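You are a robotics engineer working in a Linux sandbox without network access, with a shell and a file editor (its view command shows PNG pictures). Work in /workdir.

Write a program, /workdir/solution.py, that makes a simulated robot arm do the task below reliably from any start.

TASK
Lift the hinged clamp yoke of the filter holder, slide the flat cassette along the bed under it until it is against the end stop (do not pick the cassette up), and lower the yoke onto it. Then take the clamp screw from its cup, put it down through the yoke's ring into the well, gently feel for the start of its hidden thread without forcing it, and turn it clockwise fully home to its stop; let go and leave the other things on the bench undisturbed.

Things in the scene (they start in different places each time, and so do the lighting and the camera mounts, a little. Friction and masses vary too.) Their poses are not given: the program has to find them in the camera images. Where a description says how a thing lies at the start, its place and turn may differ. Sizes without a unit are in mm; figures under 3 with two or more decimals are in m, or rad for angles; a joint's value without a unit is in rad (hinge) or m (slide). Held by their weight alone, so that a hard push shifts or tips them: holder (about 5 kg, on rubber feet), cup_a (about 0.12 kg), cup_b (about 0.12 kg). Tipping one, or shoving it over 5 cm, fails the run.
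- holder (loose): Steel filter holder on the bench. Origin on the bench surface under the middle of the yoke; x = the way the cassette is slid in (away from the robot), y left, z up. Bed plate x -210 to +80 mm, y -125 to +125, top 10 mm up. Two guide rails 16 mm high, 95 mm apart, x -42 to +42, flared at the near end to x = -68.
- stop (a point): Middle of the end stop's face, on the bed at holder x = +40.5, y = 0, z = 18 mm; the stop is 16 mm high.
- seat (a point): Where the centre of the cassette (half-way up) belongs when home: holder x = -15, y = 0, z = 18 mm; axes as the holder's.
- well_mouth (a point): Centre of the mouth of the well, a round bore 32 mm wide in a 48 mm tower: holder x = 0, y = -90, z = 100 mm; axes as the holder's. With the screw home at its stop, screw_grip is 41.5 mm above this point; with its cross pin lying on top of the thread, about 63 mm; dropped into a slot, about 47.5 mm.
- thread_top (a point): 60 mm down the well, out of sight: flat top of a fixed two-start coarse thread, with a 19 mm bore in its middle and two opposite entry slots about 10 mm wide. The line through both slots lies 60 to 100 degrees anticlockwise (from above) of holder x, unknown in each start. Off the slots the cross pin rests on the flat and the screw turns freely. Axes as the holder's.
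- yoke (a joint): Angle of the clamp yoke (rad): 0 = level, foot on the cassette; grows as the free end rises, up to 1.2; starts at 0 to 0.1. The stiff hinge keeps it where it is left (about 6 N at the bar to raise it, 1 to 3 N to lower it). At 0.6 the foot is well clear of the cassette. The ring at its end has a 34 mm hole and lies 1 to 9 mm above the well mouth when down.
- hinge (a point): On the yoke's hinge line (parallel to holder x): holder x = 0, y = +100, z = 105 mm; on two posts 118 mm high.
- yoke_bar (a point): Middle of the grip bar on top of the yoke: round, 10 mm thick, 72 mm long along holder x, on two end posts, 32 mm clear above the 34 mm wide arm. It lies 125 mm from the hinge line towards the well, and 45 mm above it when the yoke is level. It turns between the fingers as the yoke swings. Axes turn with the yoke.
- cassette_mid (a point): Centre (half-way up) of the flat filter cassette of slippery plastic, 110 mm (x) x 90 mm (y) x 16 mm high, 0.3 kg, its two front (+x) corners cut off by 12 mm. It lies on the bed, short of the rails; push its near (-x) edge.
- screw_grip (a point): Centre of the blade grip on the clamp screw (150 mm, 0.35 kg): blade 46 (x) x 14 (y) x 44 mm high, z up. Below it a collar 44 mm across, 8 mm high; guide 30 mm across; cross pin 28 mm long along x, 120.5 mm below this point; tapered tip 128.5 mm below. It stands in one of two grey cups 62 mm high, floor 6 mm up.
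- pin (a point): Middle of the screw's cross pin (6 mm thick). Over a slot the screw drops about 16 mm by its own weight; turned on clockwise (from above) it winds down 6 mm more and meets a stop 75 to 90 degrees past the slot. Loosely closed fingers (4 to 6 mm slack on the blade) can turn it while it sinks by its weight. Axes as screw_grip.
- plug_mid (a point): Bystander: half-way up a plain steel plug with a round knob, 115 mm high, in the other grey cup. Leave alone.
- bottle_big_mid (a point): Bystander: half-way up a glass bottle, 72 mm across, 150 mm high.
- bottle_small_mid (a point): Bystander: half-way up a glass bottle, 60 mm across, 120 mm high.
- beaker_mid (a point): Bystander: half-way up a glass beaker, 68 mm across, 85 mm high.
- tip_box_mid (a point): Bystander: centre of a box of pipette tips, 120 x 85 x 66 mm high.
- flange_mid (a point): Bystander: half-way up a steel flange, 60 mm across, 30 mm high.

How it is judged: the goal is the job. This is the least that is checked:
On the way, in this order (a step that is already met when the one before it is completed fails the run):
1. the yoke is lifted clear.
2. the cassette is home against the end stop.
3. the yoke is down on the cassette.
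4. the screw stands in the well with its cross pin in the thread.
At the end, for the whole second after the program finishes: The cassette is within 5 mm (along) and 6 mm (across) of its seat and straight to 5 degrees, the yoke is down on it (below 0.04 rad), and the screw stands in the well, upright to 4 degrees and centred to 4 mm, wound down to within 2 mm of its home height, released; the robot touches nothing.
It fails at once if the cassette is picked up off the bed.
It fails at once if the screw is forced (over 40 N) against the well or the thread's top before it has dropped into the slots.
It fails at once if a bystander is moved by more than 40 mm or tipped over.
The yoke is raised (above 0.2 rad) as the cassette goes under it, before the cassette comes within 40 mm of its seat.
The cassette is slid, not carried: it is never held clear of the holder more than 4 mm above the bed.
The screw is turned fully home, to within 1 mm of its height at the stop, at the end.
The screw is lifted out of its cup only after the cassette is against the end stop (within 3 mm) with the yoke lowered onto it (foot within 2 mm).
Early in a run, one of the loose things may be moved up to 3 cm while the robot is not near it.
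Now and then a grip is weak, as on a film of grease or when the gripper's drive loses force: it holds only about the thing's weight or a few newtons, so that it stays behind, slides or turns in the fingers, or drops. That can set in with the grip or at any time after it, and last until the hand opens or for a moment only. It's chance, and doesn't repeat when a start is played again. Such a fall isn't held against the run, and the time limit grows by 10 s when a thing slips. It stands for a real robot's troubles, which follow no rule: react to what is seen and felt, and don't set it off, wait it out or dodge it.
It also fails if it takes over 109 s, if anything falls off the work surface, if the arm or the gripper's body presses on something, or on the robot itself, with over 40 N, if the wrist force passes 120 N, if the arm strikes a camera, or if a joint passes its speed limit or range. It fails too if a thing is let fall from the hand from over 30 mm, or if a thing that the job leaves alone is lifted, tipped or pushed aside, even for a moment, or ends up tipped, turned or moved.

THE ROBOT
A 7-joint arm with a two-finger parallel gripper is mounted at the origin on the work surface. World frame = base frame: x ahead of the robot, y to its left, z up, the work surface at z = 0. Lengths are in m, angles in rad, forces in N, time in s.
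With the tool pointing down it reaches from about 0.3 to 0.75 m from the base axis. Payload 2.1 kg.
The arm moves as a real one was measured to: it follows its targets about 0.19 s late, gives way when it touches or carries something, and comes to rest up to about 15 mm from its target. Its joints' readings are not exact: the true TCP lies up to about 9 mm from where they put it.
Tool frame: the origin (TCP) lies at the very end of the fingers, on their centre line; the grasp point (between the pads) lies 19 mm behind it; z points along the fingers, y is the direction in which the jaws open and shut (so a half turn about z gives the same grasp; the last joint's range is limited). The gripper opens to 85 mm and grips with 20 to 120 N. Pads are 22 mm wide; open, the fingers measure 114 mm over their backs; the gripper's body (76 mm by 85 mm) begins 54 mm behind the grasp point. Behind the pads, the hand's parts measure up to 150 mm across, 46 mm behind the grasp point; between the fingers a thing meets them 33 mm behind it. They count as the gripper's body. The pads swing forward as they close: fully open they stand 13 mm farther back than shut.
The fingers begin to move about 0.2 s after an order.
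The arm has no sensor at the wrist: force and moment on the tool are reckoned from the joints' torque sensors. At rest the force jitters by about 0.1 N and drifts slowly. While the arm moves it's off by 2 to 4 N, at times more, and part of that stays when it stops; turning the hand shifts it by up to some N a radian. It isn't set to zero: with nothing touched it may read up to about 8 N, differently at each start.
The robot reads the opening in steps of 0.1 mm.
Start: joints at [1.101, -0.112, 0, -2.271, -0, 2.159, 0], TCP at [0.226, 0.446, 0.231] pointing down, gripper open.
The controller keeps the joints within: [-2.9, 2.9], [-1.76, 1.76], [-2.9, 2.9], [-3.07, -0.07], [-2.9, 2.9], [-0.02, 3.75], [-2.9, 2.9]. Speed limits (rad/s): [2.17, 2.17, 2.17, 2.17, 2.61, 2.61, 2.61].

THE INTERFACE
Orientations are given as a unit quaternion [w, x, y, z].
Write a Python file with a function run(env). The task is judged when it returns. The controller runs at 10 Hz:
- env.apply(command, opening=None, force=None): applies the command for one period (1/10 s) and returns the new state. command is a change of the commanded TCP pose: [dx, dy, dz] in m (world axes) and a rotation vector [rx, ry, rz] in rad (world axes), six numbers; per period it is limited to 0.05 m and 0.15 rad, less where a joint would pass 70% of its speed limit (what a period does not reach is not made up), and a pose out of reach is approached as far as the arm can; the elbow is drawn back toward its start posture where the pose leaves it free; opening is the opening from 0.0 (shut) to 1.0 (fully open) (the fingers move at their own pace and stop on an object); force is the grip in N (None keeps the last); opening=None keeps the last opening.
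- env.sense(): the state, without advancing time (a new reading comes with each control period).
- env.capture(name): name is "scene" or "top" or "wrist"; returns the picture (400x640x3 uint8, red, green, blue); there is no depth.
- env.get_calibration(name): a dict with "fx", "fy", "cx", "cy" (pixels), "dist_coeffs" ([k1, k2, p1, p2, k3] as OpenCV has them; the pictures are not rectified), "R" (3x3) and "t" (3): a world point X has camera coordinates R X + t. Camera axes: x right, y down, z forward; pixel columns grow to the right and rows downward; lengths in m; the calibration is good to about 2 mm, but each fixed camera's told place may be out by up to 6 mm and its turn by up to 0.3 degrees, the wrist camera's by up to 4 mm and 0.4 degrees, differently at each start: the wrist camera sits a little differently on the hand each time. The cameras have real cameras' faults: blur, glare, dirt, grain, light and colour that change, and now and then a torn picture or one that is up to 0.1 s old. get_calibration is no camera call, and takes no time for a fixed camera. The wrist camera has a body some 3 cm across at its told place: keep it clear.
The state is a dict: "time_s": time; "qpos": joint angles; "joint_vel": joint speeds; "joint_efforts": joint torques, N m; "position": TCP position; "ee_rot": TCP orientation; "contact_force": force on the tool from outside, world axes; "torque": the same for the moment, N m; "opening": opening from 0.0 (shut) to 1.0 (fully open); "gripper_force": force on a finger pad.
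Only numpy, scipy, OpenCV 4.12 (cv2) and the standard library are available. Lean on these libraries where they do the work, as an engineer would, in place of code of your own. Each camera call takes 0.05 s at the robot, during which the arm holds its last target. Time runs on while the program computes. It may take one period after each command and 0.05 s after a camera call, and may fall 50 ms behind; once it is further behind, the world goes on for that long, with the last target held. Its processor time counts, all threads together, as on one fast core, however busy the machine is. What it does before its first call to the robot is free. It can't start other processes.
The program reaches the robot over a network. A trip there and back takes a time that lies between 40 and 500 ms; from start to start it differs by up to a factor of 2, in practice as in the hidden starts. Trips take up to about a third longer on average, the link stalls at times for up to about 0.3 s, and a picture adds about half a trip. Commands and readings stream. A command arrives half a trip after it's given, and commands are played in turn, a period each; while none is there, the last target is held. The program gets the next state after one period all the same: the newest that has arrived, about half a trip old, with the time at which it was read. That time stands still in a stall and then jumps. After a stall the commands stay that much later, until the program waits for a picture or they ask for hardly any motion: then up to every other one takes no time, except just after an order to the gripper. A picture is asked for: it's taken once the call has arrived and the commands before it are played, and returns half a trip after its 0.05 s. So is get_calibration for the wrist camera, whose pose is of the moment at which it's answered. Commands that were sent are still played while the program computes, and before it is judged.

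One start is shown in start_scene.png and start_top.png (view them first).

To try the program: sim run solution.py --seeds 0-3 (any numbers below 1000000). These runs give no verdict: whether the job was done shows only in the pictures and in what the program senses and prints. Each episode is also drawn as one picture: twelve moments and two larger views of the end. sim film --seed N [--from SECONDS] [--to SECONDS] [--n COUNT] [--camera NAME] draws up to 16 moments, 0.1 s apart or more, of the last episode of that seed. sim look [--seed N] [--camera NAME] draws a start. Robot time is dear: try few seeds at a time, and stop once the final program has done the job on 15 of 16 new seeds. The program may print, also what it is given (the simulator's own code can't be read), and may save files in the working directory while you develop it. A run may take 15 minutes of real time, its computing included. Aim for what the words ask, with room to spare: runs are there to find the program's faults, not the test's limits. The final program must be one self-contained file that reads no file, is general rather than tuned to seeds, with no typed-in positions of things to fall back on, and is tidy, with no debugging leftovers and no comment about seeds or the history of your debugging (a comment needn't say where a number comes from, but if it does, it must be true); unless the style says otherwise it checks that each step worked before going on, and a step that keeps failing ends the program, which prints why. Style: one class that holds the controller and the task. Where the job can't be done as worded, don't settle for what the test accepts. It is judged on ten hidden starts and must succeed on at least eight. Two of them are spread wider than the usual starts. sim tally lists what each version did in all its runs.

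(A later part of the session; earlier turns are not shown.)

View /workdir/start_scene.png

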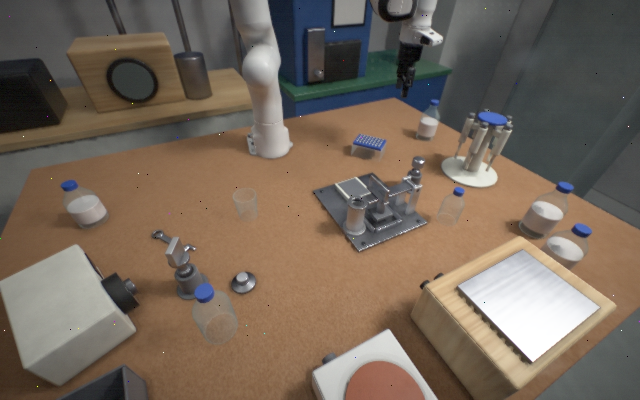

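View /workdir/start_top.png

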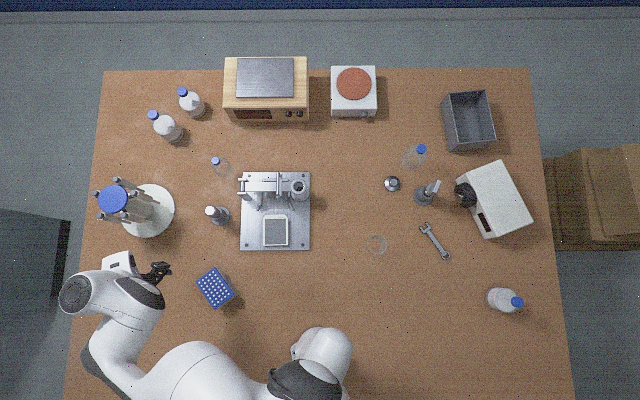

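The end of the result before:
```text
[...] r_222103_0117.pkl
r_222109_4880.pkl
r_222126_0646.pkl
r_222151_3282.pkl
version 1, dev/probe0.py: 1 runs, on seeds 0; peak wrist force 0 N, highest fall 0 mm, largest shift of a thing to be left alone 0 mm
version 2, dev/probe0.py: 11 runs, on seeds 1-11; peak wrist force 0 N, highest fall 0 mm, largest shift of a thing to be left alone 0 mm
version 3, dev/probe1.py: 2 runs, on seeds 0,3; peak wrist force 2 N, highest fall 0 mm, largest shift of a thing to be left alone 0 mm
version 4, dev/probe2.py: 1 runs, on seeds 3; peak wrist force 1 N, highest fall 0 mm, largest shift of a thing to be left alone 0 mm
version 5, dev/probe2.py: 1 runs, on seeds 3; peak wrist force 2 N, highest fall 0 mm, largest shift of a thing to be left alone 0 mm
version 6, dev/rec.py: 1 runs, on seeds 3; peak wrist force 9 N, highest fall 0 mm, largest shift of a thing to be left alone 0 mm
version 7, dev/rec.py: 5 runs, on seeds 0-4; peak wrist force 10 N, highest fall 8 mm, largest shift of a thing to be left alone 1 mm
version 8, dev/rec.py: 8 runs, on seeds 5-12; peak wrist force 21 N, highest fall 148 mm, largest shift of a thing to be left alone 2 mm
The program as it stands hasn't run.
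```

```bash
cd /workdir && cat -n solution.py | sed -n 900,1050p; python3 dev/show.py 4120 'last(8)'
```

```bash
cd /workdir && python3 dev/show.py 4120 'phases(L);fits(L);print([(i,round(p["s"]["time_s"],1)) for i,p in enumerate(L["pics"])]);pics(L,list(range(12,24)),.7,4)'; ls *.png | head -50
```

```text
   900	            to_tool = inv(self.in_hand)
   901	            self.move(self.in_well(GRIP_ABOVE_RING - 0.004, angle) @ to_tool)
   902	            self.settle(MM, 1.5, lever=0.11)
   903	            hanging = self.state["contact_force"][2]
   904	            for height, servo in ((0.100, NOT_Z), (GRIP_ON_THREAD - 0.003, NONE)):
   905	                if self.move(self.in_well(height, angle) @ to_tool, speed=0.05, servo=servo, until=blocked):
   906	                    break
   907	            self.hold(0.5)
   908	            if self.dropped():
   909	                return False
   910	            if (inv(self.holder @ WELL_MOUTH) @ self.tool @ self.in_hand)[2, 3] < GRIP_ON_THREAD + 0.005:
   911	                return True
   912	            self.move(self.in_well(GRIP_ABOVE_RING, angle) @ to_tool, speed=0.1, servo=NONE)
   913	        raise RuntimeError("the screw does not go down the well")
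   914	
   915	    def reach_round_blade(self, height, angle):
   916	        """Put the open fingers round the blade of the screw in the well; returns the hand's angle."""
   917	        angle = self.farthest_angle() - (self.farthest_angle() - angle) % np.pi
   918	        height = min(height + 0.006, GRIP_ON_THREAD)
   919	        self.move(self.turning_pose(angle, GRIP_ON_THREAD + 0.055))
   920	        self.move(self.turning_pose(angle, height), speed=0.1)
   921	        return height, angle
   922	
   923	    def bring_screw(self):
   924	        """Get the screw from its cup into the well, with the fingers round it; returns their height and angle."""
   925	        for _ in range(ATTEMPTS):
   926	            self.pick_screw()
   927	            angle = min(ENTRY_ANGLE, self.farthest_angle())
   928	            placed = self.carry_screw(angle) and self.insert_screw(angle)
   929	            self.load = np.zeros(3)
   930	            if placed:
   931	                return GRIP_ON_THREAD, angle
   932	            self.set_gap(0.036)
   933	            if norm(difference(self.tool, self.holder @ WELL_MOUTH)[:2]) < 0.05:
   934	                found = self.look_into_well(angle, span(80 * DEG, 20 * DEG))
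   935	                if found:
   936	                    return self.reach_round_blade(*found)
   937	        raise RuntimeError("the screw keeps falling out of the fingers")
   938	
   939	    def turn_to_stop(self, height, angle):
   940	        """Turn the screw clockwise with loose fingers, so that it can sink, until it resists.
   941	
   942	        Returns the hand's angle and whether the resistance was felt.
   943	        """
   944	        self.set_gap(LOOSE_GAP, force=20)
   945	        self.move(self.turning_pose(angle, height))
   946	        self.settle(MM, 1.0)
   947	        free = self.state["torque"][2]
   948	        while self.state["qpos"][6] < 2.3 and self.gap < LOOSE_GAP + 5 * MM:
   949	            angle -= 2.5 * DEG
   950	            self.tick(self.turning_pose(angle, height))
   951	            if self.state["torque"][2] - free > STOP_TORQUE:
   952	                angle += difference(self.tool, self.goal)[5] - 3 * DEG
   953	                self.tick(self.turning_pose(angle, height), NONE)
   954	                self.hold(0.8)
   955	                return angle, self.state["torque"][2] - free > STOP_TORQUE / 2
   956	        return angle, False
   957	
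   958	    def wind_screw(self, height, angle):
   959	        """Feel for the slots, wind the screw home, let go and check its height."""
   960	        for attempt in range(ATTEMPTS):
   961	            if attempt:
   962	                height, angle = self.reach_round_blade(height, angle)
   963	            angle, stopped = self.turn_to_stop(height, angle)
   964	            self.set_gap(0.038)
   965	            self.move(self.turning_pose(angle, GRIP_ON_THREAD + 0.030), speed=0.15)
   966	            found = self.look_into_well(angle + 18 * DEG, span(20 * DEG if stopped else 80 * DEG, 20 * DEG))
   967	            if not found:
   968	                raise RuntimeError("the screw is not seen in the well")
   969	            height, angle = found
   970	            if stopped and height < (GRIP_HOME + GRIP_IN_SLOT) / 2:
   971	                return
   972	        raise RuntimeError(f"the screw stays {(height - GRIP_HOME) / MM:.0f} mm above home, or its stop is not felt")
   973	
   974	    def run(self):
   975	        self.calibrate_wrist_camera()
   976	        self.survey()
   977	        self.raise_yoke()
   978	        self.slide_cassette()
   979	        self.lower_yoke()
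   980	        self.wind_screw(*self.bring_screw())
   981	
   982	
   983	def run(env):
   984	    try:
   985	        FilterClampJob(env).run()
   986	        print("Done: the cassette is clamped and the screw is home.")
   987	    except RuntimeError as reason:
   988	        print("Stopped:", reason)
222000_5396 OK t=64.1 holder [565.6  43.5   0.2] 6 off [  86 -111   45] npics 14
   holder seen 88/61/91 84/57/83 78/61/89 86/0/86 75/60/93 85/74/94 89/69/80 86/61/90
   holder dx   3.1 0.8 0.8 0.9 0.9 0.6 1.0 1.1 | yoke 0.767 0.004 | cass [[-134.1, -2.3, -2.9], [-14.8, -1.3, 0.6]]
   cup [[77, 77], [76, 68]] held ['72:0', '77:-3', '68:0', '69:-3'] well [(37.6, -11, 69)]
   insert dF [3.3 4.2 8.6] n 58 Mz max 2.00 end 1.14 hand -40 q4min -2.87 q7 -2.08..0.58
222006_4120 Stopped: the screw is not seen in the well t=66.1 holder [ 615.  -140.1   -0.4] -3 off [  96 -119   36] npics 17
   holder seen 83/70/91 76/63/88 71/52/88 87/0/81 70/53/92 81/64/77 81/41/85 83/52/86 86/53/86
   holder dx   3.4 1.5 1.4 2.1 0.5 0.5 0.9 0.9 0.1 | yoke 0.786 0.005 | cass [[-127.5, -2.9, -77.1], [-15.0, 2.2, 3.0]]
   cup [[64, 59], [61, 60]] held ['61:-0', '76:-4', '27:0', '36:-29', '27:0', '30:-29'] well [(58.8, 181, 39), (44.0, -40, 23), (47.4, -43, 25)]
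   insert dF [2.2 3.5 4.6] n 10 Mz max 0.60 end 0.54 hand -53 q4min -2.63 q7 -2.25..0.63
222020_6555 OK t=74.2 holder [638.6 134.8   0.3] -6 off [  98 -119   53] npics 15
   holder seen 87/77/91 81/72/77 75/52/88 88/0/89 74/50/93 81/75/89 87/71/75 84/46/90 86/50/92
   holder dx   4.7 0.4 0.8 1.7 1.0 0.3 1.2 1.3 0.2 | yoke 0.768 -0.000 | cass [[-144.6, 5.2, -7.7], [-14.9, -1.2, -3.4]]
   cup [[77, 72], [73, 76]] held ['70:0', '66:-2', '73:-0', '73:-2'] well [(37.3, 7, 61), (38.0, 8, 62)]
   insert dF [2.9 2.8 4. ] n 63 Mz max 1.39 end 0.25 hand -15 q4min -2.57 q7 -1.71..0.58
222043_2333 OK t=87.1 holder [622.2 140.1   0.6] -5 off [ 101 -107   28] npics 16
   holder seen 87/75/92 81/67/81 78/56/90 91/0/95 72/57/93 83/69/94 87/69/63 89/60/79 80/60/89 89/64/68
   holder dx   2.4 0.6 1.1 1.4 1.2 1.1 0.3 1.1 1.0 0.9 | yoke 0.769 0.001 | cass [[-135.0, -7.2, 97.7], [-14.6, -2.1, -6.6]]
   cup [[80, 82], [78, 63]] held ['77:0', '75:-1', '75:0', '78:3'] well [(40.7, 81, 60), (38.9, -13, 61), (39.6, 168, 64)]
   insert dF [3.  3.5 7.1] n 58 Mz max 1.65 end -0.32 hand 151 q4min -2.62 q7 -2.79..1.01
222103_0117 Stopped: the screw does not go down the well t=66.0 holder [673.6 -85.7  -0.6] 6 off [ 96 -82  28] npics 15
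   holder seen 84/73/91 77/70/88 76/60/90 85/0/93 72/62/91 83/74/87 84/76/69 81/79/56 82/82/61
   holder dx   8.3 0.4 0.7 1.4 1.0 0.3 2.5 0.3 0.2 | yoke 0.762 0.003 | cass [[-123.7, 6.8, -12.6], [-14.9, 1.5, 3.7]]
   cup [[77, 78], [74, 67]] held ['68:-0', '67:-1', '31:-0', '45:-8', '39:-0', '43:-20', '44:-0', '48:-3'] well []
222109_4880 OK t=64.1 holder [ 562.  -101.     0.2] -8 off [ 110 -115   30] npics 14
   holder seen 90/83/92 83/74/90 72/55/91 85/0/93 75/56/94 87/74/78 83/70/75 89/57/87
   holder dx   1.2 1.1 1.4 2.0 1.1 1.1 1.1 1.3 | yoke 0.774 0.004 | cass [[-127.8, 5.3, 88.1], [-14.6, -1.0, 2.2]]
   cup [[77, 84], [73, 70]] held ['78:-0', '76:-3', '76:0', '78:1'] well [(39.6, -22, 54)]
   insert dF [2.1 3.3 8.6] n 55 Mz max 1.91 end 0.90 hand -55 q4min -2.84 q7 -2.09..0.84
222126_0646 OK t=61.8 holder [627.5 -50.3   0.5] -10 off [  79 -122   61] npics 14
   holder seen 92/78/92 89/75/81 74/56/89 89/0/93 73/54/93 90/77/94 87/73/73 86/55/94
   holder dx   10.0 0.9 0.8 1.8 0.8 0.8 2.3 1.9 | yoke 0.777 0.002 | cass [[-143.1, -6.0, 24.8], [-14.9, -1.3, -3.6]]
   cup [[65, 67], [69, 75]] held ['74:0', '81:-3', '65:0', '66:0'] well [(37.4, 9, 72)]
   insert dF [3.1 2.8 7.9] n 48 Mz max 1.29 end 0.72 hand -14 q4min -2.70 q7 -1.93..0.25
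222151_3282 OK t=63.4 holder [604.9  97.8  -1.1] -7 off [ 123 -102   18] npics 14
   holder seen 75/73/91 75/71/85 76/66/90 88/0/95 72/69/93 74/75/93 85/65/69 75/52/87
   holder dx   5.0 0.6 0.9 0.9 0.6 1.1 1.1 1.0 | yoke 0.764 0.006 | cass [[-128.2, -6.2, 69.6], [-14.8, -1.8, 1.7]]
   cup [[76, 84], [76, 78]] held ['77:0', '75:3', '71:-0', '71:3'] well [(40.8, -5, 65)]
   insert dF [3.2 3.3 7.5] n 51 Mz max 0.47 end 0.11 hand -4 q4min -2.68 q7 -1.75..0.50
```

```text
calibrate_wrist_camera@0.2 raise_yoke@2.0 slide_cassette@16.1 lower_yoke@28.4 bring_screw@35.5 wind_screw@57.9
  0.8 0 calibrate_wrist_camera<run [ 0.  -2.8 -3.9 -0.9 -0.1 -1.8] [90]
  6.5 3 look_at_holder<raise_yoke [   3.2   -1.1    0.5    1.5   -5.9  -13.3  102.  -128.3   -2.7  -74.1] [83 70 91]
  8.7 4 look_at_holder<raise_yoke [   0.8    1.2   -0.1    4.2   -1.7   -0.7  102.4 -128.3   -2.7  -74.1] [76 63 88]
 15.8 5 look_at_holder<swing_yoke [  -0.9   -0.8    0.7    8.1    0.9    2.7  786.3 -128.3   -2.7  -74.1] [71 52 88]
 18.5 6 look_at_holder<slide_cassette [   0.8    1.3   -1.4   -0.3    0.5   -1.   786.3 -127.5   -2.9  -77.1] [87  0 81]
 28.1 7 look_at_holder<slide_cassette [ -0.2  -0.3  -0.2   6.5  -0.2   0.4 788.6 -15.    2.2   3. ] [70 53 92]
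 35.3 8 look_at_holder<swing_yoke [  0.3   0.4   0.1  -0.3  -5.   -1.    4.5 -15.    2.2   3. ] [81 64 77]
 39.3 9 look_at_cup<find_screw [   4.2    1.    -1.   -19.2    2.6 3026.7   -1.8    0.7] [64 59]
 41.1 10 look_at_cup<pick_screw [ -0.3  -0.2   1.6 -25.1  -7.3 -23.6  -1.1   1. ] [61 60]
 45.8 11 look_at_held_screw<pick_screw [ 0.4  0.  -0.   5.9 -2.2  2.6] [61]
 45.8 11 look_at_held_screw<pick_screw [ 1.2  0.4 -3.6  2.6 -8.9  3.2] [76]
 51.0 12 look_at_held_screw<insert_screw [ 0.3  0.3  0.1  2.9 -0.1  0. ] [27]
 51.0 12 look_at_held_screw<insert_screw [  3.4  -0.3 -29.1   0.6  78.2   0.6] [36]
 51.8 13 look_at_held_screw<insert_screw [ 0.   0.1  0.  -0.1 -0.2  1.6] [27]
 51.8 13 look_at_held_screw<insert_screw [  3.3  -0.2 -29.   -0.6  75.9  -1. ] [30]
 54.3 14 look_at_holder<look_into_well [ -0.3   0.8   0.4   1.4   0.4  -0.4   4.5 -15.    2.2   3. ] [81 41 85]
 54.3 14 look_into_well<bring_screw [   2.4   -0.8   58.8    0.    -0.  3158. ] [39]
 65.5 15 look_at_holder<look_into_well [  0.2  -0.7  -0.4  -1.6  -2.4  -0.4   4.5 -15.    2.2   3. ] [83 52 86]
 65.5 15 look_into_well<wind_screw [   2.6   -1.2   44.   -11.1   -7.5 -705.1] [23]
 66.5 16 look_at_holder<look_into_well [  0.1  -0.   -0.   -0.7  -0.7  -1.    4.5 -15.    2.2   3. ] [86 53 86]
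 66.5 16 look_into_well<wind_screw [   1.3   -1.7   47.4   -8.9   -9.6 -749.2] [25]
[(0, 0.8), (1, 1.2), (2, 1.7), (3, 6.5), (4, 8.7), (5, 15.8), (6, 18.5), (7, 28.1), (8, 35.3), (9, 39.3), (10, 41.1), (11, 45.8), (12, 51.0), (13, 51.8), (14, 54.3), (15, 65.5), (16, 66.5)]
start_scene.png
start_top.png
```

```bash
cd /workdir && python3 dev/show.py 4120 'pics(L,list(range(11,17)),1,3);trace(L,44,66,3)'; sim film --seed 6 --from 46 --to 66 --n 16
```

View /workdir/dev/a.png

```text
44.00 [-191.7  544.3  120.4] 15 e [ 0.9 -2.   0.3] [-0.2 -0.1 -0.1] F [2.  0.5 1.1] Mz 0.32 gap 28.0 gf 0 set_gap<pick_screw<bring_scr
44.28 [-191.7  544.3  120.4] 15 e [ 0.9 -1.4  0.5] [-0.1 -0.2 -0.2] F [ 0.5  0.7 -0.6] Mz 0.08 gap 12.9 gf 97 set_gap<pick_screw<bring_scr
44.59 [-191.7  544.3  133.4] 15 e [ 0.8 -1.2  0.5] [-0.2 -0.2 -0.1] F [0.5 0.7 0.2] Mz 0.11 gap 12.9 gf 98 move<pick_screw<bring_screw
44.90 [-191.7  544.3  140.4] 15 e [ 0.6 -0.8 -4.3] [ 0.   0.1 -0. ] F [ 1.2  0.2 -5.1] Mz 0.19 gap 12.9 gf 97 move<pick_screw<bring_screw
45.19 [-191.7  544.3  140.4] 15 e [ 1.9 -0.1 -3.5] [ 0.2 -0.1 -0.1] F [ 1.8  2.9 -3.5] Mz 0.10 gap 12.9 gf 97 come_to_rest<wrist_view<look
45.92 [-191.7  544.3  145.6] 15 e [ 2.1  0.2 -2.2] [ 0.1 -0.3  0. ] F [ 1.4  1.7 -4.2] Mz 0.18 gap 12.9 gf 97 move<carry_screw<bring_screw
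46.23 [-191.7  544.3  186.6] 15 e [ 0.8 -0.6  0.9] [-0.1  0.1 -0. ] F [ 1.5  1.1 -6.6] Mz 0.18 gap 12.9 gf 97 move<carry_screw<bring_screw
46.53 [-191.7  544.3  239.9] 15 e [ 1.4 -0.2  5.4] [-0.2  0.2 -0. ] F [ 0.   0.4 -6.5] Mz -0.04 gap 12.9 gf 97 move<carry_screw<bring_screw
46.83 [-190.6  540.6  290.2] 15 e [ 1.2 -1.2 12. ] [-0.2  0.3 -0.1] F [-0.3  2.3 -4.8] Mz -0.24 gap 12.9 gf 97 move<carry_screw<bring_screw
47.13 [-182.1  512.5  292.6] 20 e [ 1.8 -3.5  7.7] [ 0.1 -0.1  0.4] F [ 0.7  0.7 -4. ] Mz 0.12 gap 12.9 gf 97 move<carry_screw<bring_screw
47.42 [-166.7  461.7  292.6] 27 e [ 3.8 -5.   0.8] [ 0.1 -0.1  1.1] F [-0.3  1.5 -2.3] Mz -0.05 gap 12.9 gf 97 move<carry_screw<bring_screw
47.70 [-146.1  393.8  292.6] 37 e [ 6.3 -4.5 -3. ] [-0.2  0.4  0.7] F [ 1.6  3.5 -4.6] Mz 0.16 gap 12.9 gf 97 move<carry_screw<bring_screw
47.93 [-122.1  314.5  292.6] 48 e [ 3.3  8.4 -1.9] [-0.1  0.4 -1.6] F [ 0.3  2.4 -2.9] Mz 0.00 gap 12.9 gf 97 move<carry_screw<bring_screw
48.32 [-96.3 229.4 292.6] 61 e [ 3.4 -1.5 -0.9] [ 0.3  0.6 -1.7] F [-0.9  1.3 -3.4] Mz -0.27 gap 12.9 gf 97 move<carry_screw<bring_screw
48.59 [-70.5 144.1 292.6] 73 e [-12.   43.3  -1.5] [ 0.5  0.5 -5.7] F [-1.4  6.2 -3.8] Mz 0.02 gap 12.9 gf 97 move<carry_screw<bring_screw
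48.93 [-46.3  64.3 292.6] 85 e [-8.4 23.1 -1.3] [ 0.7  0.1 -4.6] F [-1.4  3.9 -4.8] Mz 0.06 gap 12.9 gf 97 move<carry_screw<bring_screw
49.23 [-25.5  -4.4 270.4] 95 e [-18.3  25.6   0.1] [ 1.7 -0.4 -4.4] F [-3.8  5.1 -4.9] Mz 0.18 gap 12.9 gf 97 move<carry_screw<bring_screw
49.52 [ -9.8 -56.3 237.6] 103 e [-10.   28.1   6.8] [ 1.4 -1.4 -4.2] F [-2.1  4.9 -1.2] Mz 0.44 gap 12.9 gf 97 move<carry_screw<bring_screw
49.83 [ -0.8 -85.9 237.6] 107 e [-13.6  25.2  11.9] [ 2.  -0.6 -3.2] F [-4.   8.6 -3.2] Mz 0.47 gap 12.8 gf 99 move<carry_screw<bring_screw
50.12 [  0.6 -90.6 237.6] 108 e [-11.4  40.2   3.4] [ 3.1  0.1 -1.9] F [-5.7 12.3 -3.1] Mz 0.74 gap 12.8 gf 98 come_to_rest<wrist_view<look
50.42 [  0.6 -90.6 237.6] 108 e [-6.7 31.1 -2.1] [ 3.1  0.5 -0.5] F [-5.5 14.2 -0.4] Mz 0.73 gap 12.8 gf 98 come_to_rest<wrist_view<look
51.23 [  0.6 -90.6 237.6] 108 e [-5.9 30.6 -2.3] [3.5 0.5 0. ] F [-7.2 13.3 -0.1] Mz 0.65 gap 12.8 gf 98 come_to_rest<wrist_view<look
51.52 [  0.6 -90.6 237.6] 108 e [-5.8 30.7 -2.3] [3.5 0.5 0.2] F [-7.4 13.3  0.1] Mz 0.62 gap 12.8 gf 98 come_to_rest<wrist_view<look
52.08 [  0.6 -90.6 237.6] 108 e [-5.7 30.6 -2.4] [3.6 0.5 0.4] F [-7.9 13.9 -0.2] Mz 0.67 gap 12.8 gf 98 set_gap<bring_screw
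52.46 [  0.6 -90.6 237.6] 108 e [-7.9  8.4  0.7] [1.5 0.4 0.1] F [-2.9  3.   1.3] Mz 0.44 gap 36.0 gf 0 set_gap<bring_screw
52.75 [  1.4 -93.9 209.7] 108 e [-8.1  5.9  1.3] [1.2 0.4 0.2] F [-4.6  4.7 -0.7] Mz 0.53 gap 36.0 gf 0 move<look_into_well<bring_sc
53.08 [  1.5 -94.8 203. ] 108 e [-2.3  5.5  8.6] [ 0.5 -0.3  0.2] F [-4.   4.1  2.4] Mz 0.42 gap 36.0 gf 0 come_to_rest<wrist_view<look
53.38 [  1.5 -94.8 203. ] 108 e [-2.5  3.1 -1.4] [ 0.6  0.3 -0.3] F [-2.5  3.6  2.4] Mz 0.46 gap 36.0 gf 0 come_to_rest<wrist_view<look
53.67 [  1.5 -94.8 203. ] 108 e [-2.2  4.5 -2.1] [ 0.8  0.3 -0.2] F [-4.   3.1  3.7] Mz 0.27 gap 36.0 gf 0 come_to_rest<wrist_view<look
54.86 [  1.8 -95.2 202.8] 107 e [-2.3  4.6 -2.7] [0.9 0.3 0.1] F [-3.9  3.4  2.6] Mz 0.34 gap 36.0 gf 0 move<reach_round_blade<bring
55.17 [  1.7 -94.8 202.8] 98 e [-1.8  2.1 -1.7] [ 0.3  0.3 -0.7] F [-3.3  3.5 -0. ] Mz 0.37 gap 36.0 gf 0 move<reach_round_blade<bring
55.44 [  1.4 -94.  202.8] 82 e [-1.   0.7 -0.5] [ 0.1  0.2 -2. ] F [-3.5  4.3 -0. ] Mz 0.40 gap 36.0 gf 0 move<reach_round_blade<bring
55.77 [  1.  -92.9 202.9] 61 e [-1.1 -0.4 -0.5] [-0.   0.2 -3.7] F [-3.2  4.3 -0.6] Mz 0.15 gap 36.0 gf 0 move<reach_round_blade<bring
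56.05 [  0.6 -91.9 202.9] 39 e [-1.7 -1.3 -0.3] [-0.2  0.4 -2.8] F [-0.4  4.2  0.8] Mz 0.26 gap 36.0 gf 0 move<reach_round_blade<bring
56.35 [  0.3 -90.9 203. ] 19 e [-1.3 -0.9  0.3] [-0.2  0.5 -2. ] F [0.3 3.4 1.4] Mz 0.09 gap 36.0 gf 0 move<reach_round_blade<bring
56.67 [  0.1 -90.2 203. ] 5 e [-0.8 -0.9  0.9] [-0.2  0.5 -1.4] F [ 0.8  0.8 -0.1] Mz 0.08 gap 36.0 gf 0 move<reach_round_blade<bring
56.97 [ -0. -90. 203.] 1 e [-0.  -0.4  1.2] [-0.2  0.4 -0.4] F [ 0.9 -0.4 -0.2] Mz 0.16 gap 36.0 gf 0 move<reach_round_blade<bring
57.27 [ -0.  -90.  186.5] 1 e [ 0.3 -0.7  0.4] [-0.2  0.4  0.8] F [ 0.7  0.5 -0.5] Mz 0.02 gap 36.0 gf 0 move<reach_round_blade<bring
57.56 [  0. -90. 158.] 1 e [ 0.9  0.8 -0.7] [-0.2 -0.1  1.1] F [ 1.4 -0.2  1.4] Mz 0.23 gap 36.0 gf 0 move<reach_round_blade<bring
57.85 [  0. -90. 148.] 1 e [ 0.4  1.  -0.9] [-0.1 -0.1  1.1] F [-0.  -0.1  5. ] Mz 0.13 gap 36.0 gf 3 move<reach_round_blade<bring
58.15 [  0. -90. 148.] 1 e [ 2.8  1.6 17.1] [ 0.1 -0.6  0.9] F [-1.   1.3 11.1] Mz 0.04 gap 36.0 gf 5 set_gap<turn_to_stop<wind_sc
58.45 [  0. -90. 148.] 1 e [ 2.9  4.2 16.2] [ 0.4 -0.6  0.7] F [-0.2  1.6  9.4] Mz 0.10 gap 19.0 gf 3 set_gap<turn_to_stop<wind_sc
58.75 [  0. -90. 148.] 1 e [ 2.6  3.9 15.7] [ 0.7 -0.6  0.5] F [-1.3  2.1  9.3] Mz -0.08 gap 19.0 gf 4 move<turn_to_stop<wind_screw
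59.06 [  0. -90. 148.] 1 e [ 2.5  3.7 15.5] [ 0.  -0.4  0. ] F [-1.1  2.  11. ] Mz 0.13 gap 19.0 gf 5 settle<turn_to_stop<wind_scr
59.36 [  0. -90. 148.] 1 e [ 3.   3.9 15.4] [ 0.4 -0.6 -0.1] F [-1.   2.2 11.4] Mz 0.16 gap 19.0 gf 5 settle<turn_to_stop<wind_scr
59.67 [  0. -90. 148.] 1 e [ 2.8  3.5 15.4] [ 0.5 -0.6 -0.1] F [-1.5  4.1 10.2] Mz 0.03 gap 19.0 gf 5 settle<turn_to_stop<wind_scr
59.97 [  0. -90. 148.] -4 e [ 2.8  3.7 15.3] [ 0.2 -0.5  0.1] F [ 0.2  2.9 12. ] Mz 0.34 gap 19.0 gf 5 turn_to_stop<wind_screw
60.24 [  0. -90. 148.] -12 e [ 2.7  3.5 15.4] [ 0.2 -0.5 -0.2] F [-1.4  2.8 13.2] Mz 0.13 gap 19.0 gf 5 turn_to_stop<wind_screw
60.52 [  0. -90. 148.] -19 e [ 1.5  1.3 13.9] [-0.  -0.4  0.6] F [1.4 0.5 2.8] Mz 0.01 gap 19.0 gf 0 turn_to_stop<wind_screw
60.85 [  0. -90. 148.] -27 e [-0.7 -0.7 11.3] [-0.1 -0.   0.1] F [0.8 1.7 8.7] Mz 0.17 gap 19.0 gf 5 turn_to_stop<wind_screw
61.16 [  0. -90. 148.] -34 e [-1.1 -1.4 10.8] [-0.2  0.  -0. ] F [0.7 0.8 6.3] Mz 0.26 gap 19.0 gf 3 turn_to_stop<wind_screw
61.47 [  0. -90. 148.] -42 e [-1.2 -1.6 10.1] [-0.2  0.1 -0.3] F [-0.8 -0.3  7.1] Mz 0.08 gap 19.0 gf 3 turn_to_stop<wind_screw
61.76 [  0. -90. 148.] -49 e [-1.8 -2.8  7.7] [-0.3  0.2 -0.2] F [-0.9 -1.2  5.7] Mz 0.11 gap 19.0 gf 2 turn_to_stop<wind_screw
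62.04 [  0. -90. 148.] -57 e [-1.7 -2.1  6.9] [-0.2  0.2  0.3] F [-1.6 -2.1  5.9] Mz 0.43 gap 19.0 gf 2 turn_to_stop<wind_screw
62.37 [  0. -90. 148.] -52 e [-1.4 -1.3  6.8] [-0.1  0.2 -0.3] F [-2.5 -2.4  6. ] Mz 0.53 gap 19.0 gf 2 hold<turn_to_stop<wind_screw
62.67 [  0. -90. 148.] -52 e [-1.  -1.2  6.9] [-0.1  0.2 -1.8] F [ 0.2 -4.3  4.7] Mz 0.50 gap 19.0 gf 2 hold<turn_to_stop<wind_screw
62.97 [  0. -90. 148.] -52 e [-1.1 -1.3  6.8] [-0.1  0.2 -1. ] F [ 1.  -4.4  4.6] Mz 0.52 gap 19.0 gf 2 hold<turn_to_stop<wind_screw
63.26 [  0. -90. 148.] -52 e [-1.1 -1.3  6.7] [ 0.1  0.1 -1. ] F [ 0.8 -4.9  5.9] Mz 0.60 gap 19.0 gf 3 set_gap<wind_screw
63.57 [  0. -90. 148.] -52 e [-2.1 -4.5  6.4] [-0.2  0.2 -1. ] F [ 2.1 -6.8  2.9] Mz 0.34 gap 34.7 gf 2 set_gap<wind_screw
63.87 [ -0.  -90.  163.7] -52 e [-1.7 -5.4  5.8] [-0.1  0.1 -0.9] F [ 0.7 -5.9  2.9] Mz 0.34 gap 38.0 gf 3 move<wind_screw
64.17 [ -0.8 -89.5 182.7] -48 e [-0.7 -5.4  2.5] [-0.6  0.2 -0.4] F [-0.2 -4.8 -2.6] Mz 0.41 gap 38.0 gf 1 move<look_into_well<wind_scr
64.47 [ -4.2 -87.2 203. ] -34 e [ 0.3  0.9 -4.5] [-0.2  0.4  2. ] F [-0.3 -2.6 -0.2] Mz 0.43 gap 38.0 gf 0 move<look_into_well<wind_scr
64.72 [ -4.2 -87.2 203. ] -34 e [ 1.4  2.9 -6.8] [ 0.3  0.1 -2.5] F [-0.5 -3.4  0. ] Mz 0.62 gap 38.0 gf 0 come_to_rest<wrist_view<look
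65.03 [ -4.2 -87.2 203. ] -34 e [ 2.4  2.7 -2.4] [ 0.3 -0.4 -1. ] F [ 0.5 -1.5 -1.3] Mz 0.30 gap 38.0 gf 0 come_to_rest<wrist_view<look
65.87 [ -3.8 -86.8 203.3] -34 e [ 2.3  2.7 -2.4] [ 0.3 -0.4 -0.9] F [ 0.2 -2.  -0.4] Mz 0.35 gap 38.0 gf 0 come_to_rest<wrist_view<look
picture: /workdir/pics/part_0_6.png
```

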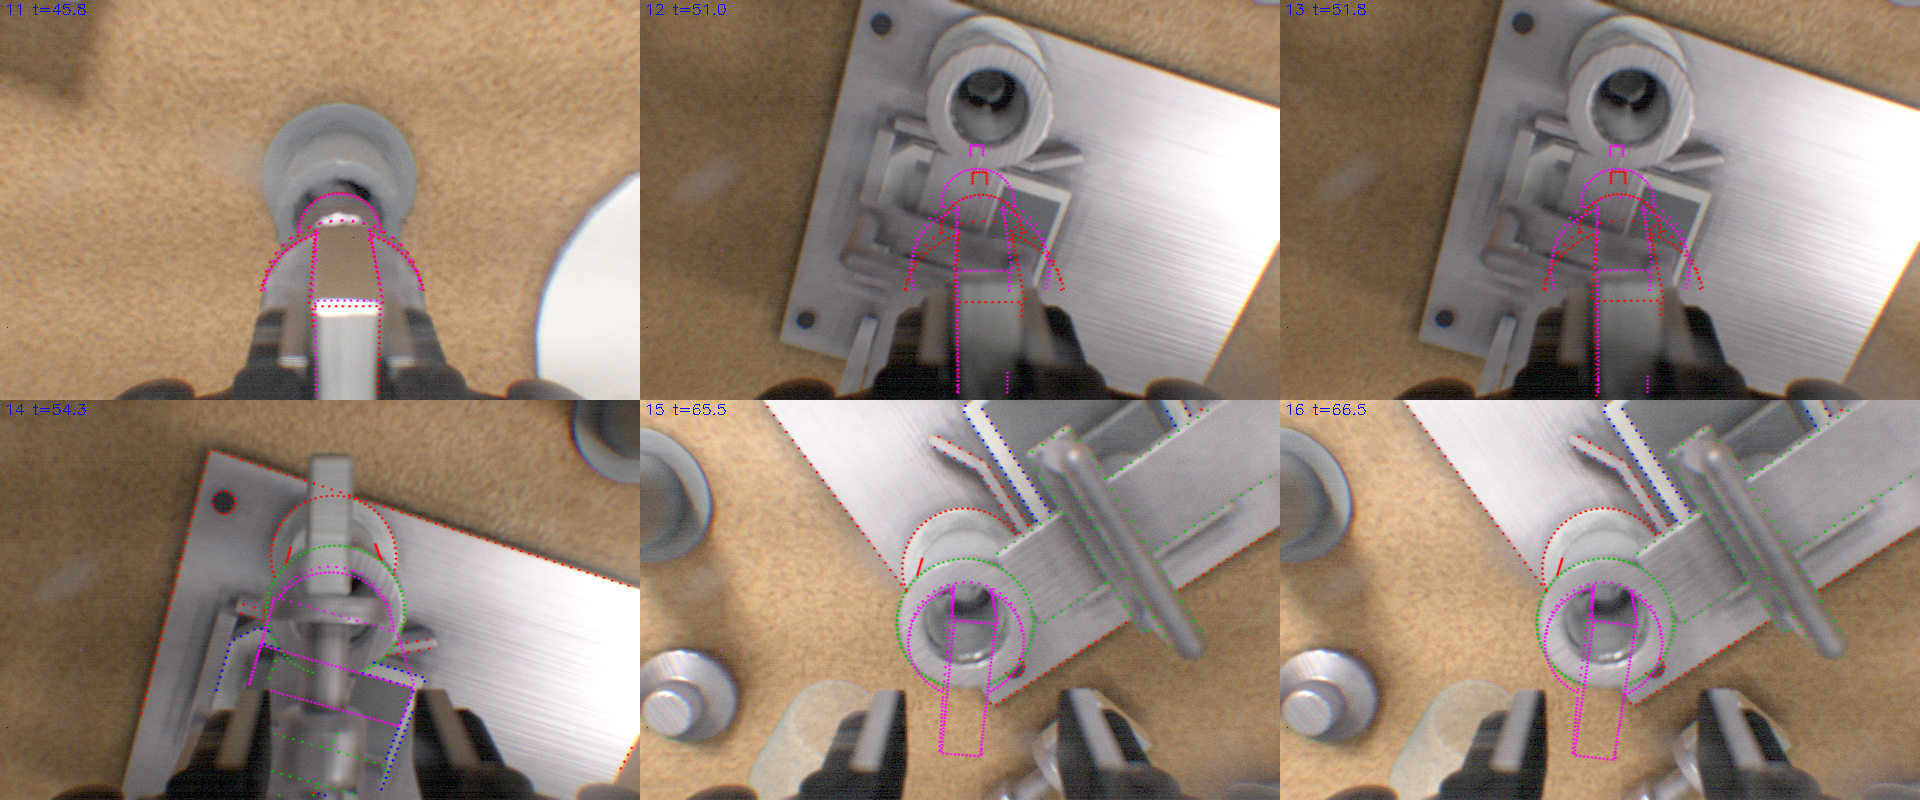

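View /workdir/pics/part_0_6.png

```bash
cd /workdir && python3 dev/show.py 0117 'fits(L);pics(L,list(range(11,15)),1,2);trace(L,44,58,2)'
```

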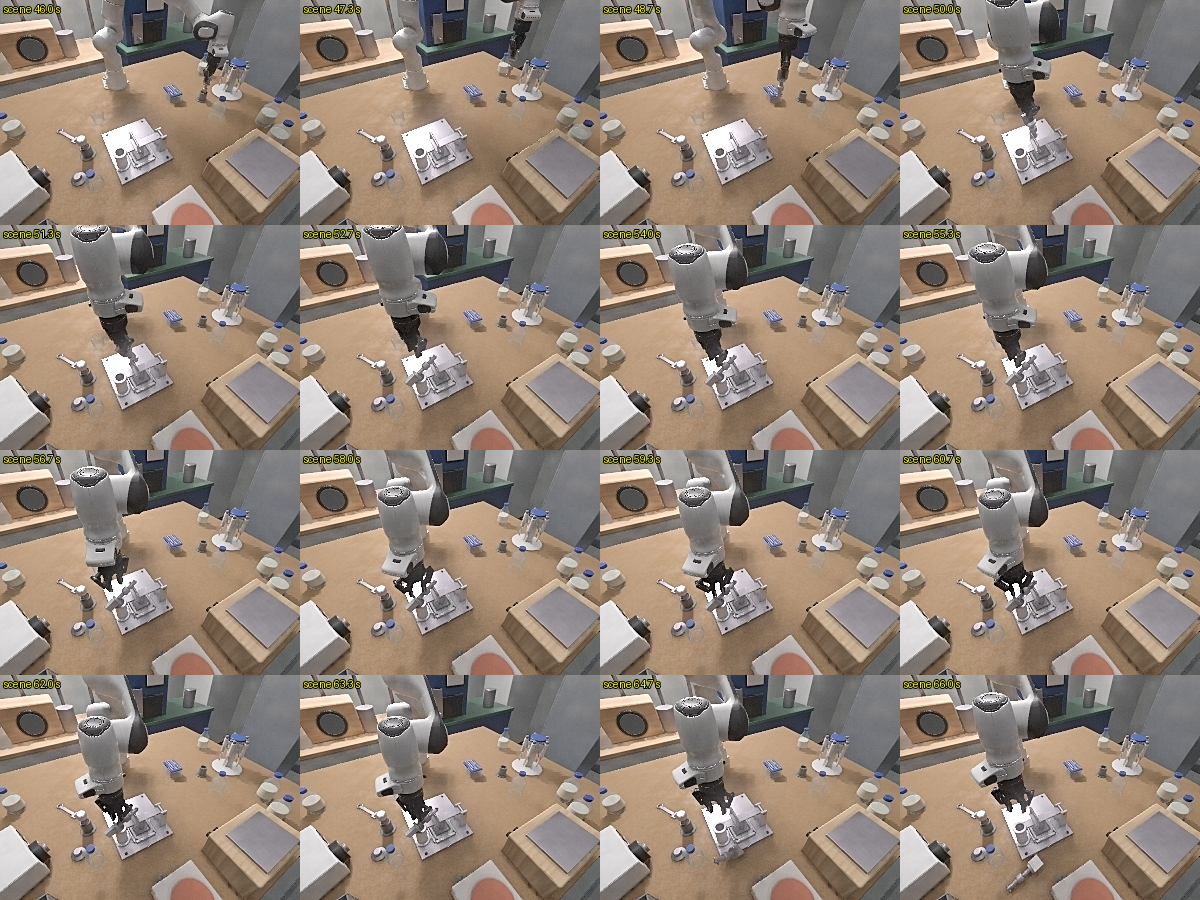

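```text
  0.9 0 calibrate_wrist_camera<run [-0.1 -3.1 -2.1  0.  -0.   0. ] [93]
  6.3 3 look_at_holder<raise_yoke [  -6.9   -4.7    0.1    2.     3.3   -7.1   73.9 -123.6    6.6  -12.3] [84 73 91]
  8.5 4 look_at_holder<raise_yoke [   0.2    0.1    0.3    0.6    0.7   -0.4   73.3 -123.6    6.6  -12.3] [77 70 88]
 16.5 5 look_at_holder<swing_yoke [  -0.3    0.6   -0.1    4.2    2.7    2.4  762.1 -123.6    6.6  -12.3] [76 60 90]
 19.1 6 look_at_holder<slide_cassette [   1.2   -0.5   -0.5    1.2   -1.7   -1.7  762.1 -123.7    6.8  -12.6] [85  0 93]
 28.9 7 look_at_holder<slide_cassette [ -0.9   0.1  -0.3   4.7   0.8   0.6 768.2 -14.9   1.5   3.7] [72 62 91]
 36.5 8 look_at_holder<swing_yoke [  0.1   0.1   0.3  -1.4  -2.6  -2.1   2.8 -14.9   1.5   3.7] [83 74 87]
 40.3 9 look_at_cup<find_screw [  0.2   0.9  -0.4  -6.3 -11.2 113.2  -0.4   1. ] [77 78]
 42.1 10 look_at_cup<pick_screw [ -0.6  -0.    0.6 -13.3 -10.   28.2  -1.1   1.7] [74 67]
 46.9 11 look_at_held_screw<pick_screw [ 0.3 -0.  -0.   5.8 -2.6  3. ] [68]
 46.9 11 look_at_held_screw<pick_screw [ 0.7  0.  -1.1  6.  -5.1  2.9] [67]
 52.3 12 look_at_held_screw<insert_screw [-0.  -0.3 -0.  -0.6  0.2  2. ] [31]
 52.3 12 look_at_held_screw<insert_screw [-4.1  0.  -7.6 -3.2 40.7  1.4] [45]
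 52.3 12 look_at_holder<insert_screw [  0.4  -2.1  -1.2  -7.2  -3.2   1.4   2.8 -14.9   1.5   3.7] [84 76 69]
 57.4 13 look_at_held_screw<insert_screw [-0.7  0.1 -0.3 -3.3  1.1  1.7] [39]
 57.4 13 look_at_held_screw<insert_screw [ -2.5   0.3 -20.3   1.1  38.3  -5.4] [43]
 57.4 13 look_at_holder<insert_screw [  0.2   0.3   0.1  -2.   -0.8  -0.6   2.8 -14.9   1.5   3.7] [81 79 56]
 62.2 14 look_at_held_screw<insert_screw [-0.3  0.4 -0.2  1.7 -2.2 -2.6] [44]
 62.2 14 look_at_held_screw<insert_screw [ -0.4   0.4  -3.4   1.8 -17.6  -2.8] [48]
 62.2 14 look_at_holder<insert_screw [ -0.1   0.2   0.   -0.1  -0.4   0.3   2.8 -14.9   1.5   3.7] [82 82 61]
44.02 [-63.7 475.3 119.2] -17 e [-0.7 -3.6 -0.1] [-0.3  0.2 -0.2] F [-3.3 -3.6 -3.1] Mz 0.47 gap 45.0 gf 0 settle<pick_screw<bring_scre
44.22 [-63.7 475.3 119.2] -17 e [-0.2 -2.5  0.5] [0.  0.2 0. ] F [-3.5 -3.5 -3.1] Mz 0.47 gap 45.0 gf 0 settle<pick_screw<bring_scre
44.42 [-63.7 475.3 119.2] -17 e [-0.1 -2.4  0.4] [ 0.1  0.2 -0.2] F [-3.3 -3.7 -2.6] Mz 0.45 gap 45.0 gf 0 settle<pick_screw<bring_scre
44.59 [-63.7 475.3 119.2] -17 e [ 0.5 -3.6  0.3] [-0.2  0.  -0.1] F [-4.1 -2.5 -2. ] Mz 0.47 gap 45.0 gf 0 order_gap<set_gap<pick_screw
44.82 [-63.7 475.3 119.2] -17 e [ 0.3 -3.1  0.4] [-0.4 -0.1 -0.1] F [-3.4 -2.3 -2.1] Mz 0.39 gap 45.0 gf 0 set_gap<pick_screw<bring_scr
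44.99 [-63.7 475.3 119.2] -17 e [ 0.2 -3.   0.3] [-0.3 -0.  -0.1] F [-3.2 -2.2 -1.3] Mz 0.40 gap 42.6 gf 0 set_gap<pick_screw<bring_scr
45.18 [-63.7 475.3 119.2] -17 e [ 0.1 -2.8  0.4] [-0.3 -0.  -0.1] F [-4.8 -6.3  0.9] Mz 0.42 gap 14.4 gf 6 set_gap<pick_screw<bring_scr
45.42 [-63.7 475.3 119.2] -17 e [ 0.4 -2.4  0.7] [-0.2 -0.1 -0.1] F [-2.7 -2.9 -1.8] Mz 0.44 gap 12.9 gf 98 set_gap<pick_screw<bring_scr
45.60 [-63.7 475.3 126.3] -17 e [ 0.4 -2.4  0.7] [-0.2 -0.1 -0.1] F [-2.9 -2.9 -1.5] Mz 0.45 gap 12.9 gf 98 move<pick_screw<bring_screw
45.83 [-63.7 475.3 137.2] -17 e [ 0.4 -2.3  0.7] [-0.2 -0.1 -0.1] F [-3.1 -3.7 -2.8] Mz 0.47 gap 12.9 gf 98 move<pick_screw<bring_screw
45.99 [-63.7 475.3 139.2] -17 e [ 0.5 -1.2 -5. ] [ 0.1 -0.  -0. ] F [-2.9 -3.9 -5.8] Mz 0.43 gap 12.9 gf 97 move<pick_screw<bring_screw
46.21 [-63.7 475.3 139.2] -17 e [ 1.1 -1.  -6.2] [ 0.1 -0.  -0. ] F [-3.1 -1.5 -6.5] Mz 0.34 gap 12.9 gf 97 come_to_rest<wrist_view<look
46.42 [-63.7 475.3 139.2] -17 e [ 2.4 -0.9 -1.3] [ 0.2 -0.3 -0. ] F [-5.  -2.2 -6.3] Mz 0.51 gap 12.9 gf 97 come_to_rest<wrist_view<look
47.02 [-63.7 475.3 144.4] -17 e [ 2.3 -0.8 -1.4] [ 0.1 -0.4 -0. ] F [-5.2 -2.5 -6.5] Mz 0.53 gap 12.9 gf 97 move<carry_screw<bring_screw
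47.19 [-63.7 475.3 171.6] -17 e [ 2.3 -0.8 -1.4] [ 0.1 -0.4  0. ] F [-5.  -2.5 -6.4] Mz 0.51 gap 12.9 gf 97 move<carry_screw<bring_screw
47.41 [-63.7 475.3 200.8] -17 e [ 1.2 -0.8 -5.4] [ 0.  -0.1 -0.1] F [-4.  -2.4 -7.1] Mz 0.44 gap 12.9 gf 97 move<carry_screw<bring_screw
47.62 [-63.7 475.3 238.5] -17 e [  0.6  -0.9 -12. ] [-0.1  0.3 -0.1] F [-3.8 -1.2 -6.4] Mz 0.38 gap 12.9 gf 97 move<carry_screw<bring_screw
47.80 [-63.6 474.9 276.6] -17 e [  1.   -0.7 -12.8] [ 0.   0.2 -0. ] F [-3.8 -2.2 -6.7] Mz 0.43 gap 12.9 gf 97 move<carry_screw<bring_screw
48.00 [-62.7 466.7 289.1] -16 e [  0.2  -1.4 -15.6] [-0.   0.3 -0. ] F [-4.  -3.1 -6.9] Mz 0.47 gap 12.9 gf 97 move<carry_screw<bring_screw
48.23 [-60.7 449.1 289.1] -12 e [-0.5 -1.6 -9. ] [0.  0.2 0. ] F [-4.3 -2.5 -6.7] Mz 0.49 gap 12.9 gf 97 move<carry_screw<bring_screw
48.42 [-57.8 423.3 289.1] -6 e [1.2 3.6 1.2] [ 0.4 -0.7 -0.4] F [-4.2 -1.1 -5.2] Mz 0.37 gap 12.9 gf 97 move<carry_screw<bring_screw
48.62 [-54.1 390.6 289.1] 1 e [1.8 6.9 1.2] [ 0.  -0.5 -0.9] F [-4.4 -1.1 -5.1] Mz 0.44 gap 12.9 gf 97 move<carry_screw<bring_screw
48.78 [-49.8 352.2 289.1] 10 e [ 1.5 13.9 -2. ] [-0.1 -0.  -2.8] F [-4.9 -1.1 -6.9] Mz 0.46 gap 12.9 gf 97 move<carry_screw<bring_screw
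49.02 [-45.  309.4 289.1] 19 e [ 3.7 10.9 -2.3] [ 0.1  0.2 -2.5] F [-3.3 -2.  -6.4] Mz 0.39 gap 12.9 gf 97 move<carry_screw<bring_screw
49.22 [-39.8 263.5 289.1] 30 e [ 3.9 12.1 -1.4] [ 0.3  0.2 -3. ] F [-3.5 -1.5 -5.4] Mz 0.32 gap 12.9 gf 97 move<carry_screw<bring_screw
49.42 [-34.5 215.8 289.1] 40 e [ 3.7 10.7 -1.1] [ 0.4  0.2 -3.1] F [-2.7  0.4 -5.2] Mz 0.09 gap 12.9 gf 97 move<carry_screw<bring_screw
49.62 [-29.  167.4 289.1] 51 e [ 3.  10.7 -1.2] [ 0.5  0.2 -3.3] F [-2.7 -0.7 -6.3] Mz 0.16 gap 12.9 gf 97 move<carry_screw<bring_screw
49.83 [-23.7 119.7 289.1] 61 e [ 1.7 10.8 -1.1] [ 0.6  0.1 -3.5] F [-0.8 -0.6 -5.3] Mz 0.05 gap 12.9 gf 97 move<carry_screw<bring_screw
50.03 [-18.5  74.  289.1] 72 e [ 0.2  9.  -1. ] [ 0.7  0.  -3.1] F [-1.4 -0.3 -6.5] Mz 0.02 gap 12.9 gf 97 move<carry_screw<bring_screw
50.23 [-13.7  31.4 289.1] 81 e [-4.3 11.1 -0.7] [ 0.8 -0.1 -3.6] F [-2.3  0.5 -4.6] Mz -0.12 gap 12.9 gf 97 move<carry_screw<bring_screw
50.42 [ -9.5  -6.6 270.3] 89 e [-6.6 12.   0.5] [ 0.8 -0.6 -3.5] F [-1.2  0.5 -5.9] Mz -0.06 gap 12.9 gf 97 move<carry_screw<bring_screw
50.62 [ -5.8 -39.  241.2] 97 e [-4.1 12.   0. ] [ 0.5 -0.7 -3.3] F [-0.8  0.9 -5.2] Mz -0.19 gap 12.9 gf 97 move<carry_screw<bring_screw
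50.81 [ -3.  -64.3 234.1] 102 e [-5.4 14.4  8.1] [ 0.6 -0.7 -3.7] F [-1.6  0.9 -4.8] Mz -0.19 gap 12.9 gf 97 move<carry_screw<bring_screw
51.02 [ -1.  -81.4 234.1] 106 e [-6.8 19.5 22.3] [ 1.5 -1.  -2.9] F [-4.7  8.1  9.4] Mz -0.13 gap 12.9 gf 99 move<carry_screw<bring_screw
51.23 [ -0.2 -89.  234.1] 108 e [-4.7 26.7 28.6] [ 1.9 -1.5 -1.8] F [-4.1  6.1  7.3] Mz -0.18 gap 12.9 gf 99 move<carry_screw<bring_screw
51.43 [ -0.2 -89.3 234.1] 108 e [-0.6 20.7 24. ] [ 1.8 -1.8 -1.5] F [-1.3  6.4  5.3] Mz -0.30 gap 12.9 gf 99 come_to_rest<wrist_view<look
51.63 [ -0.2 -89.3 234.1] 108 e [ 3.1 15.6 19.6] [ 1.8 -1.9 -1.1] F [-1.2  4.   5.5] Mz -0.26 gap 12.9 gf 98 come_to_rest<wrist_view<look
51.78 [ -0.2 -89.3 234.1] 108 e [ 3.9 13.7 18.6] [ 1.8 -2.  -0.9] F [-2.3  5.   5.2] Mz -0.39 gap 12.9 gf 98 come_to_rest<wrist_view<look
52.48 [ -0.7 -86.9 236.3] 108 e [ 4.1 13.9 18.8] [ 1.6 -1.9 -0.7] F [-1.8  3.9  5.8] Mz -0.35 gap 12.9 gf 98 move<insert_screw<bring_scre
52.70 [ -1.5 -85.1 237.9] 108 e [ 4.1 13.9 18.8] [ 1.6 -1.9 -0.7] F [-1.8  3.9  5.7] Mz -0.36 gap 12.9 gf 98 move<insert_screw<bring_scre
52.92 [ -1.5 -85.1 237.9] 108 e [ 5.1 11.8 17.2] [ 1.1 -1.9 -0.6] F [0.5 3.2 1.4] Mz -0.43 gap 12.9 gf 98 settle<insert_screw<bring_sc
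53.13 [ -1.5 -85.1 237.9] 108 e [ 6.5  9.4 15.2] [ 0.5 -2.1 -0.6] F [-1.   3.5  3.1] Mz -0.33 gap 12.9 gf 98 settle<insert_screw<bring_sc
53.29 [ -1.5 -85.1 237.9] 108 e [ 6.4  9.3 15.2] [ 0.5 -2.1 -0.6] F [-0.9  3.4  2.9] Mz -0.32 gap 12.9 gf 98 settle<insert_screw<bring_sc
53.51 [ -1.5 -85.1 237.9] 108 e [ 6.4  9.3 15.2] [ 0.5 -2.1 -0.6] F [-0.4  3.2  2.4] Mz -0.36 gap 12.9 gf 98 settle<insert_screw<bring_sc
53.71 [ -1.5 -85.1 237.9] 108 e [ 6.6  9.3 15.1] [ 0.6 -1.9 -0.5] F [0.3 2.6 2.1] Mz -0.35 gap 12.9 gf 98 settle<insert_screw<bring_sc
53.88 [ -1.5 -85.1 237.9] 108 e [ 6.9  9.2 15.1] [ 0.6 -1.8 -0.4] F [0.5 3.3 1.7] Mz -0.36 gap 12.9 gf 98 settle<insert_screw<bring_sc
54.13 [ -1.5 -85.1 237.9] 108 e [ 6.9  9.2 15. ] [ 0.6 -1.8 -0.4] F [0.5 3.3 2.6] Mz -0.42 gap 12.9 gf 98 settle<insert_screw<bring_sc
54.33 [ -1.5 -85.1 237.2] 108 e [ 6.9  9.2 15.1] [ 0.5 -1.8 -0.3] F [0.4 3.6 2.9] Mz -0.43 gap 12.9 gf 98 move<insert_screw<bring_scre
54.48 [ -1.5 -85.1 232.2] 108 e [ 6.9  9.3 15. ] [ 0.5 -1.8 -0.3] F [0.6 3.7 2.9] Mz -0.46 gap 12.9 gf 98 move<insert_screw<bring_scre
54.71 [ -1.5 -85.1 223.8] 108 e [ 6.9  9.3 15.7] [ 0.5 -1.8 -0.2] F [0.9 3.5 3.5] Mz -0.40 gap 12.9 gf 98 move<insert_screw<bring_scre
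54.91 [ -1.5 -85.1 214. ] 108 e [ 6.9  9.2 20.6] [ 0.5 -1.8 -0.2] F [1.1 3.2 5.8] Mz -0.44 gap 12.9 gf 99 move<insert_screw<bring_scre
55.14 [ -1.5 -85.1 204.5] 108 e [ 6.7  9.  28.4] [ 0.5 -1.8 -0.3] F [1.9 3.  9.6] Mz -0.43 gap 12.9 gf 99 move<insert_screw<bring_scre
55.27 [ -1.5 -85.1 200.4] 108 e [ 6.6  8.8 38. ] [ 0.5 -1.7 -0.3] F [ 2.2  2.4 12.5] Mz -0.43 gap 12.9 gf 99 hold<insert_screw<bring_scre
55.53 [ -1.5 -85.1 200.4] 108 e [ 6.7  8.4 47. ] [ 0.6 -1.8 -0.3] F [2.1 3.4 9.8] Mz -0.32 gap 12.9 gf 99 hold<insert_screw<bring_scre
55.73 [ -1.5 -85.1 200.4] 108 e [ 9.1 -0.9 45.8] [-0.2 -2.4 -0.7] F [ 2.2 -1.2 14.9] Mz -0.49 gap 12.9 gf 100 hold<insert_screw<bring_scre
55.93 [ -1.5 -85.1 210.5] 108 e [ 9.4 -4.8 43.5] [-0.4 -2.8 -0.9] F [ 0.9 -1.4 17.1] Mz -0.40 gap 12.9 gf 101 move<insert_screw<bring_scre
56.12 [ -1.5 -85.1 229.8] 108 e [ 9.4 -4.8 43.5] [-0.4 -2.8 -0.9] F [ 1.  -1.  16.3] Mz -0.43 gap 12.9 gf 101 move<insert_screw<bring_scre
56.33 [ -1.5 -85.1 241.7] 108 e [ 9.5 -4.6 34. ] [-0.4 -2.8 -0.9] F [ 0.8 -1.1  9.9] Mz -0.41 gap 12.9 gf 100 move<insert_screw<bring_scre
56.52 [ -1.5 -85.1 241.9] 108 e [ 8.4 -3.9 15.7] [-0.5 -2.5 -0.7] F [ 2.7 -0.8 -0.5] Mz -0.36 gap 12.9 gf 98 come_to_rest<wrist_view<look
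56.73 [ -1.5 -85.1 241.9] 108 e [ 1.2 -3.3  4. ] [-0.4 -0.9 -0.5] F [-0.4  0.2 -4.3] Mz -0.27 gap 12.9 gf 98 come_to_rest<wrist_view<look
56.93 [ -1.5 -85.1 241.9] 108 e [ 0.8 -3.3  3.7] [-0.4 -0.8 -0.4] F [ 0.1 -0.2 -3.5] Mz -0.10 gap 12.9 gf 98 come_to_rest<wrist_view<look
57.58 [ -1.6 -84.3 238.2] 108 e [ 0.8 -3.3  3.7] [-0.4 -0.8 -0.4] F [ 0.1 -0.3 -3.4] Mz -0.13 gap 12.9 gf 98 move<insert_screw<bring_scre
57.82 [ -1.6 -84.3 238.2] 108 e [ 0.6 -3.5  3.6] [-0.5 -0.8 -0.4] F [ 0.4  0.3 -2.6] Mz -0.26 gap 12.9 gf 98 settle<insert_screw<bring_sc
58.00 [ -1.6 -84.3 238.2] 108 e [ 0.5 -4.8  7. ] [-0.6 -0.8 -0.1] F [ 1.8  0.5 -1.7] Mz -0.16 gap 12.9 gf 98 settle<insert_screw<bring_sc
```

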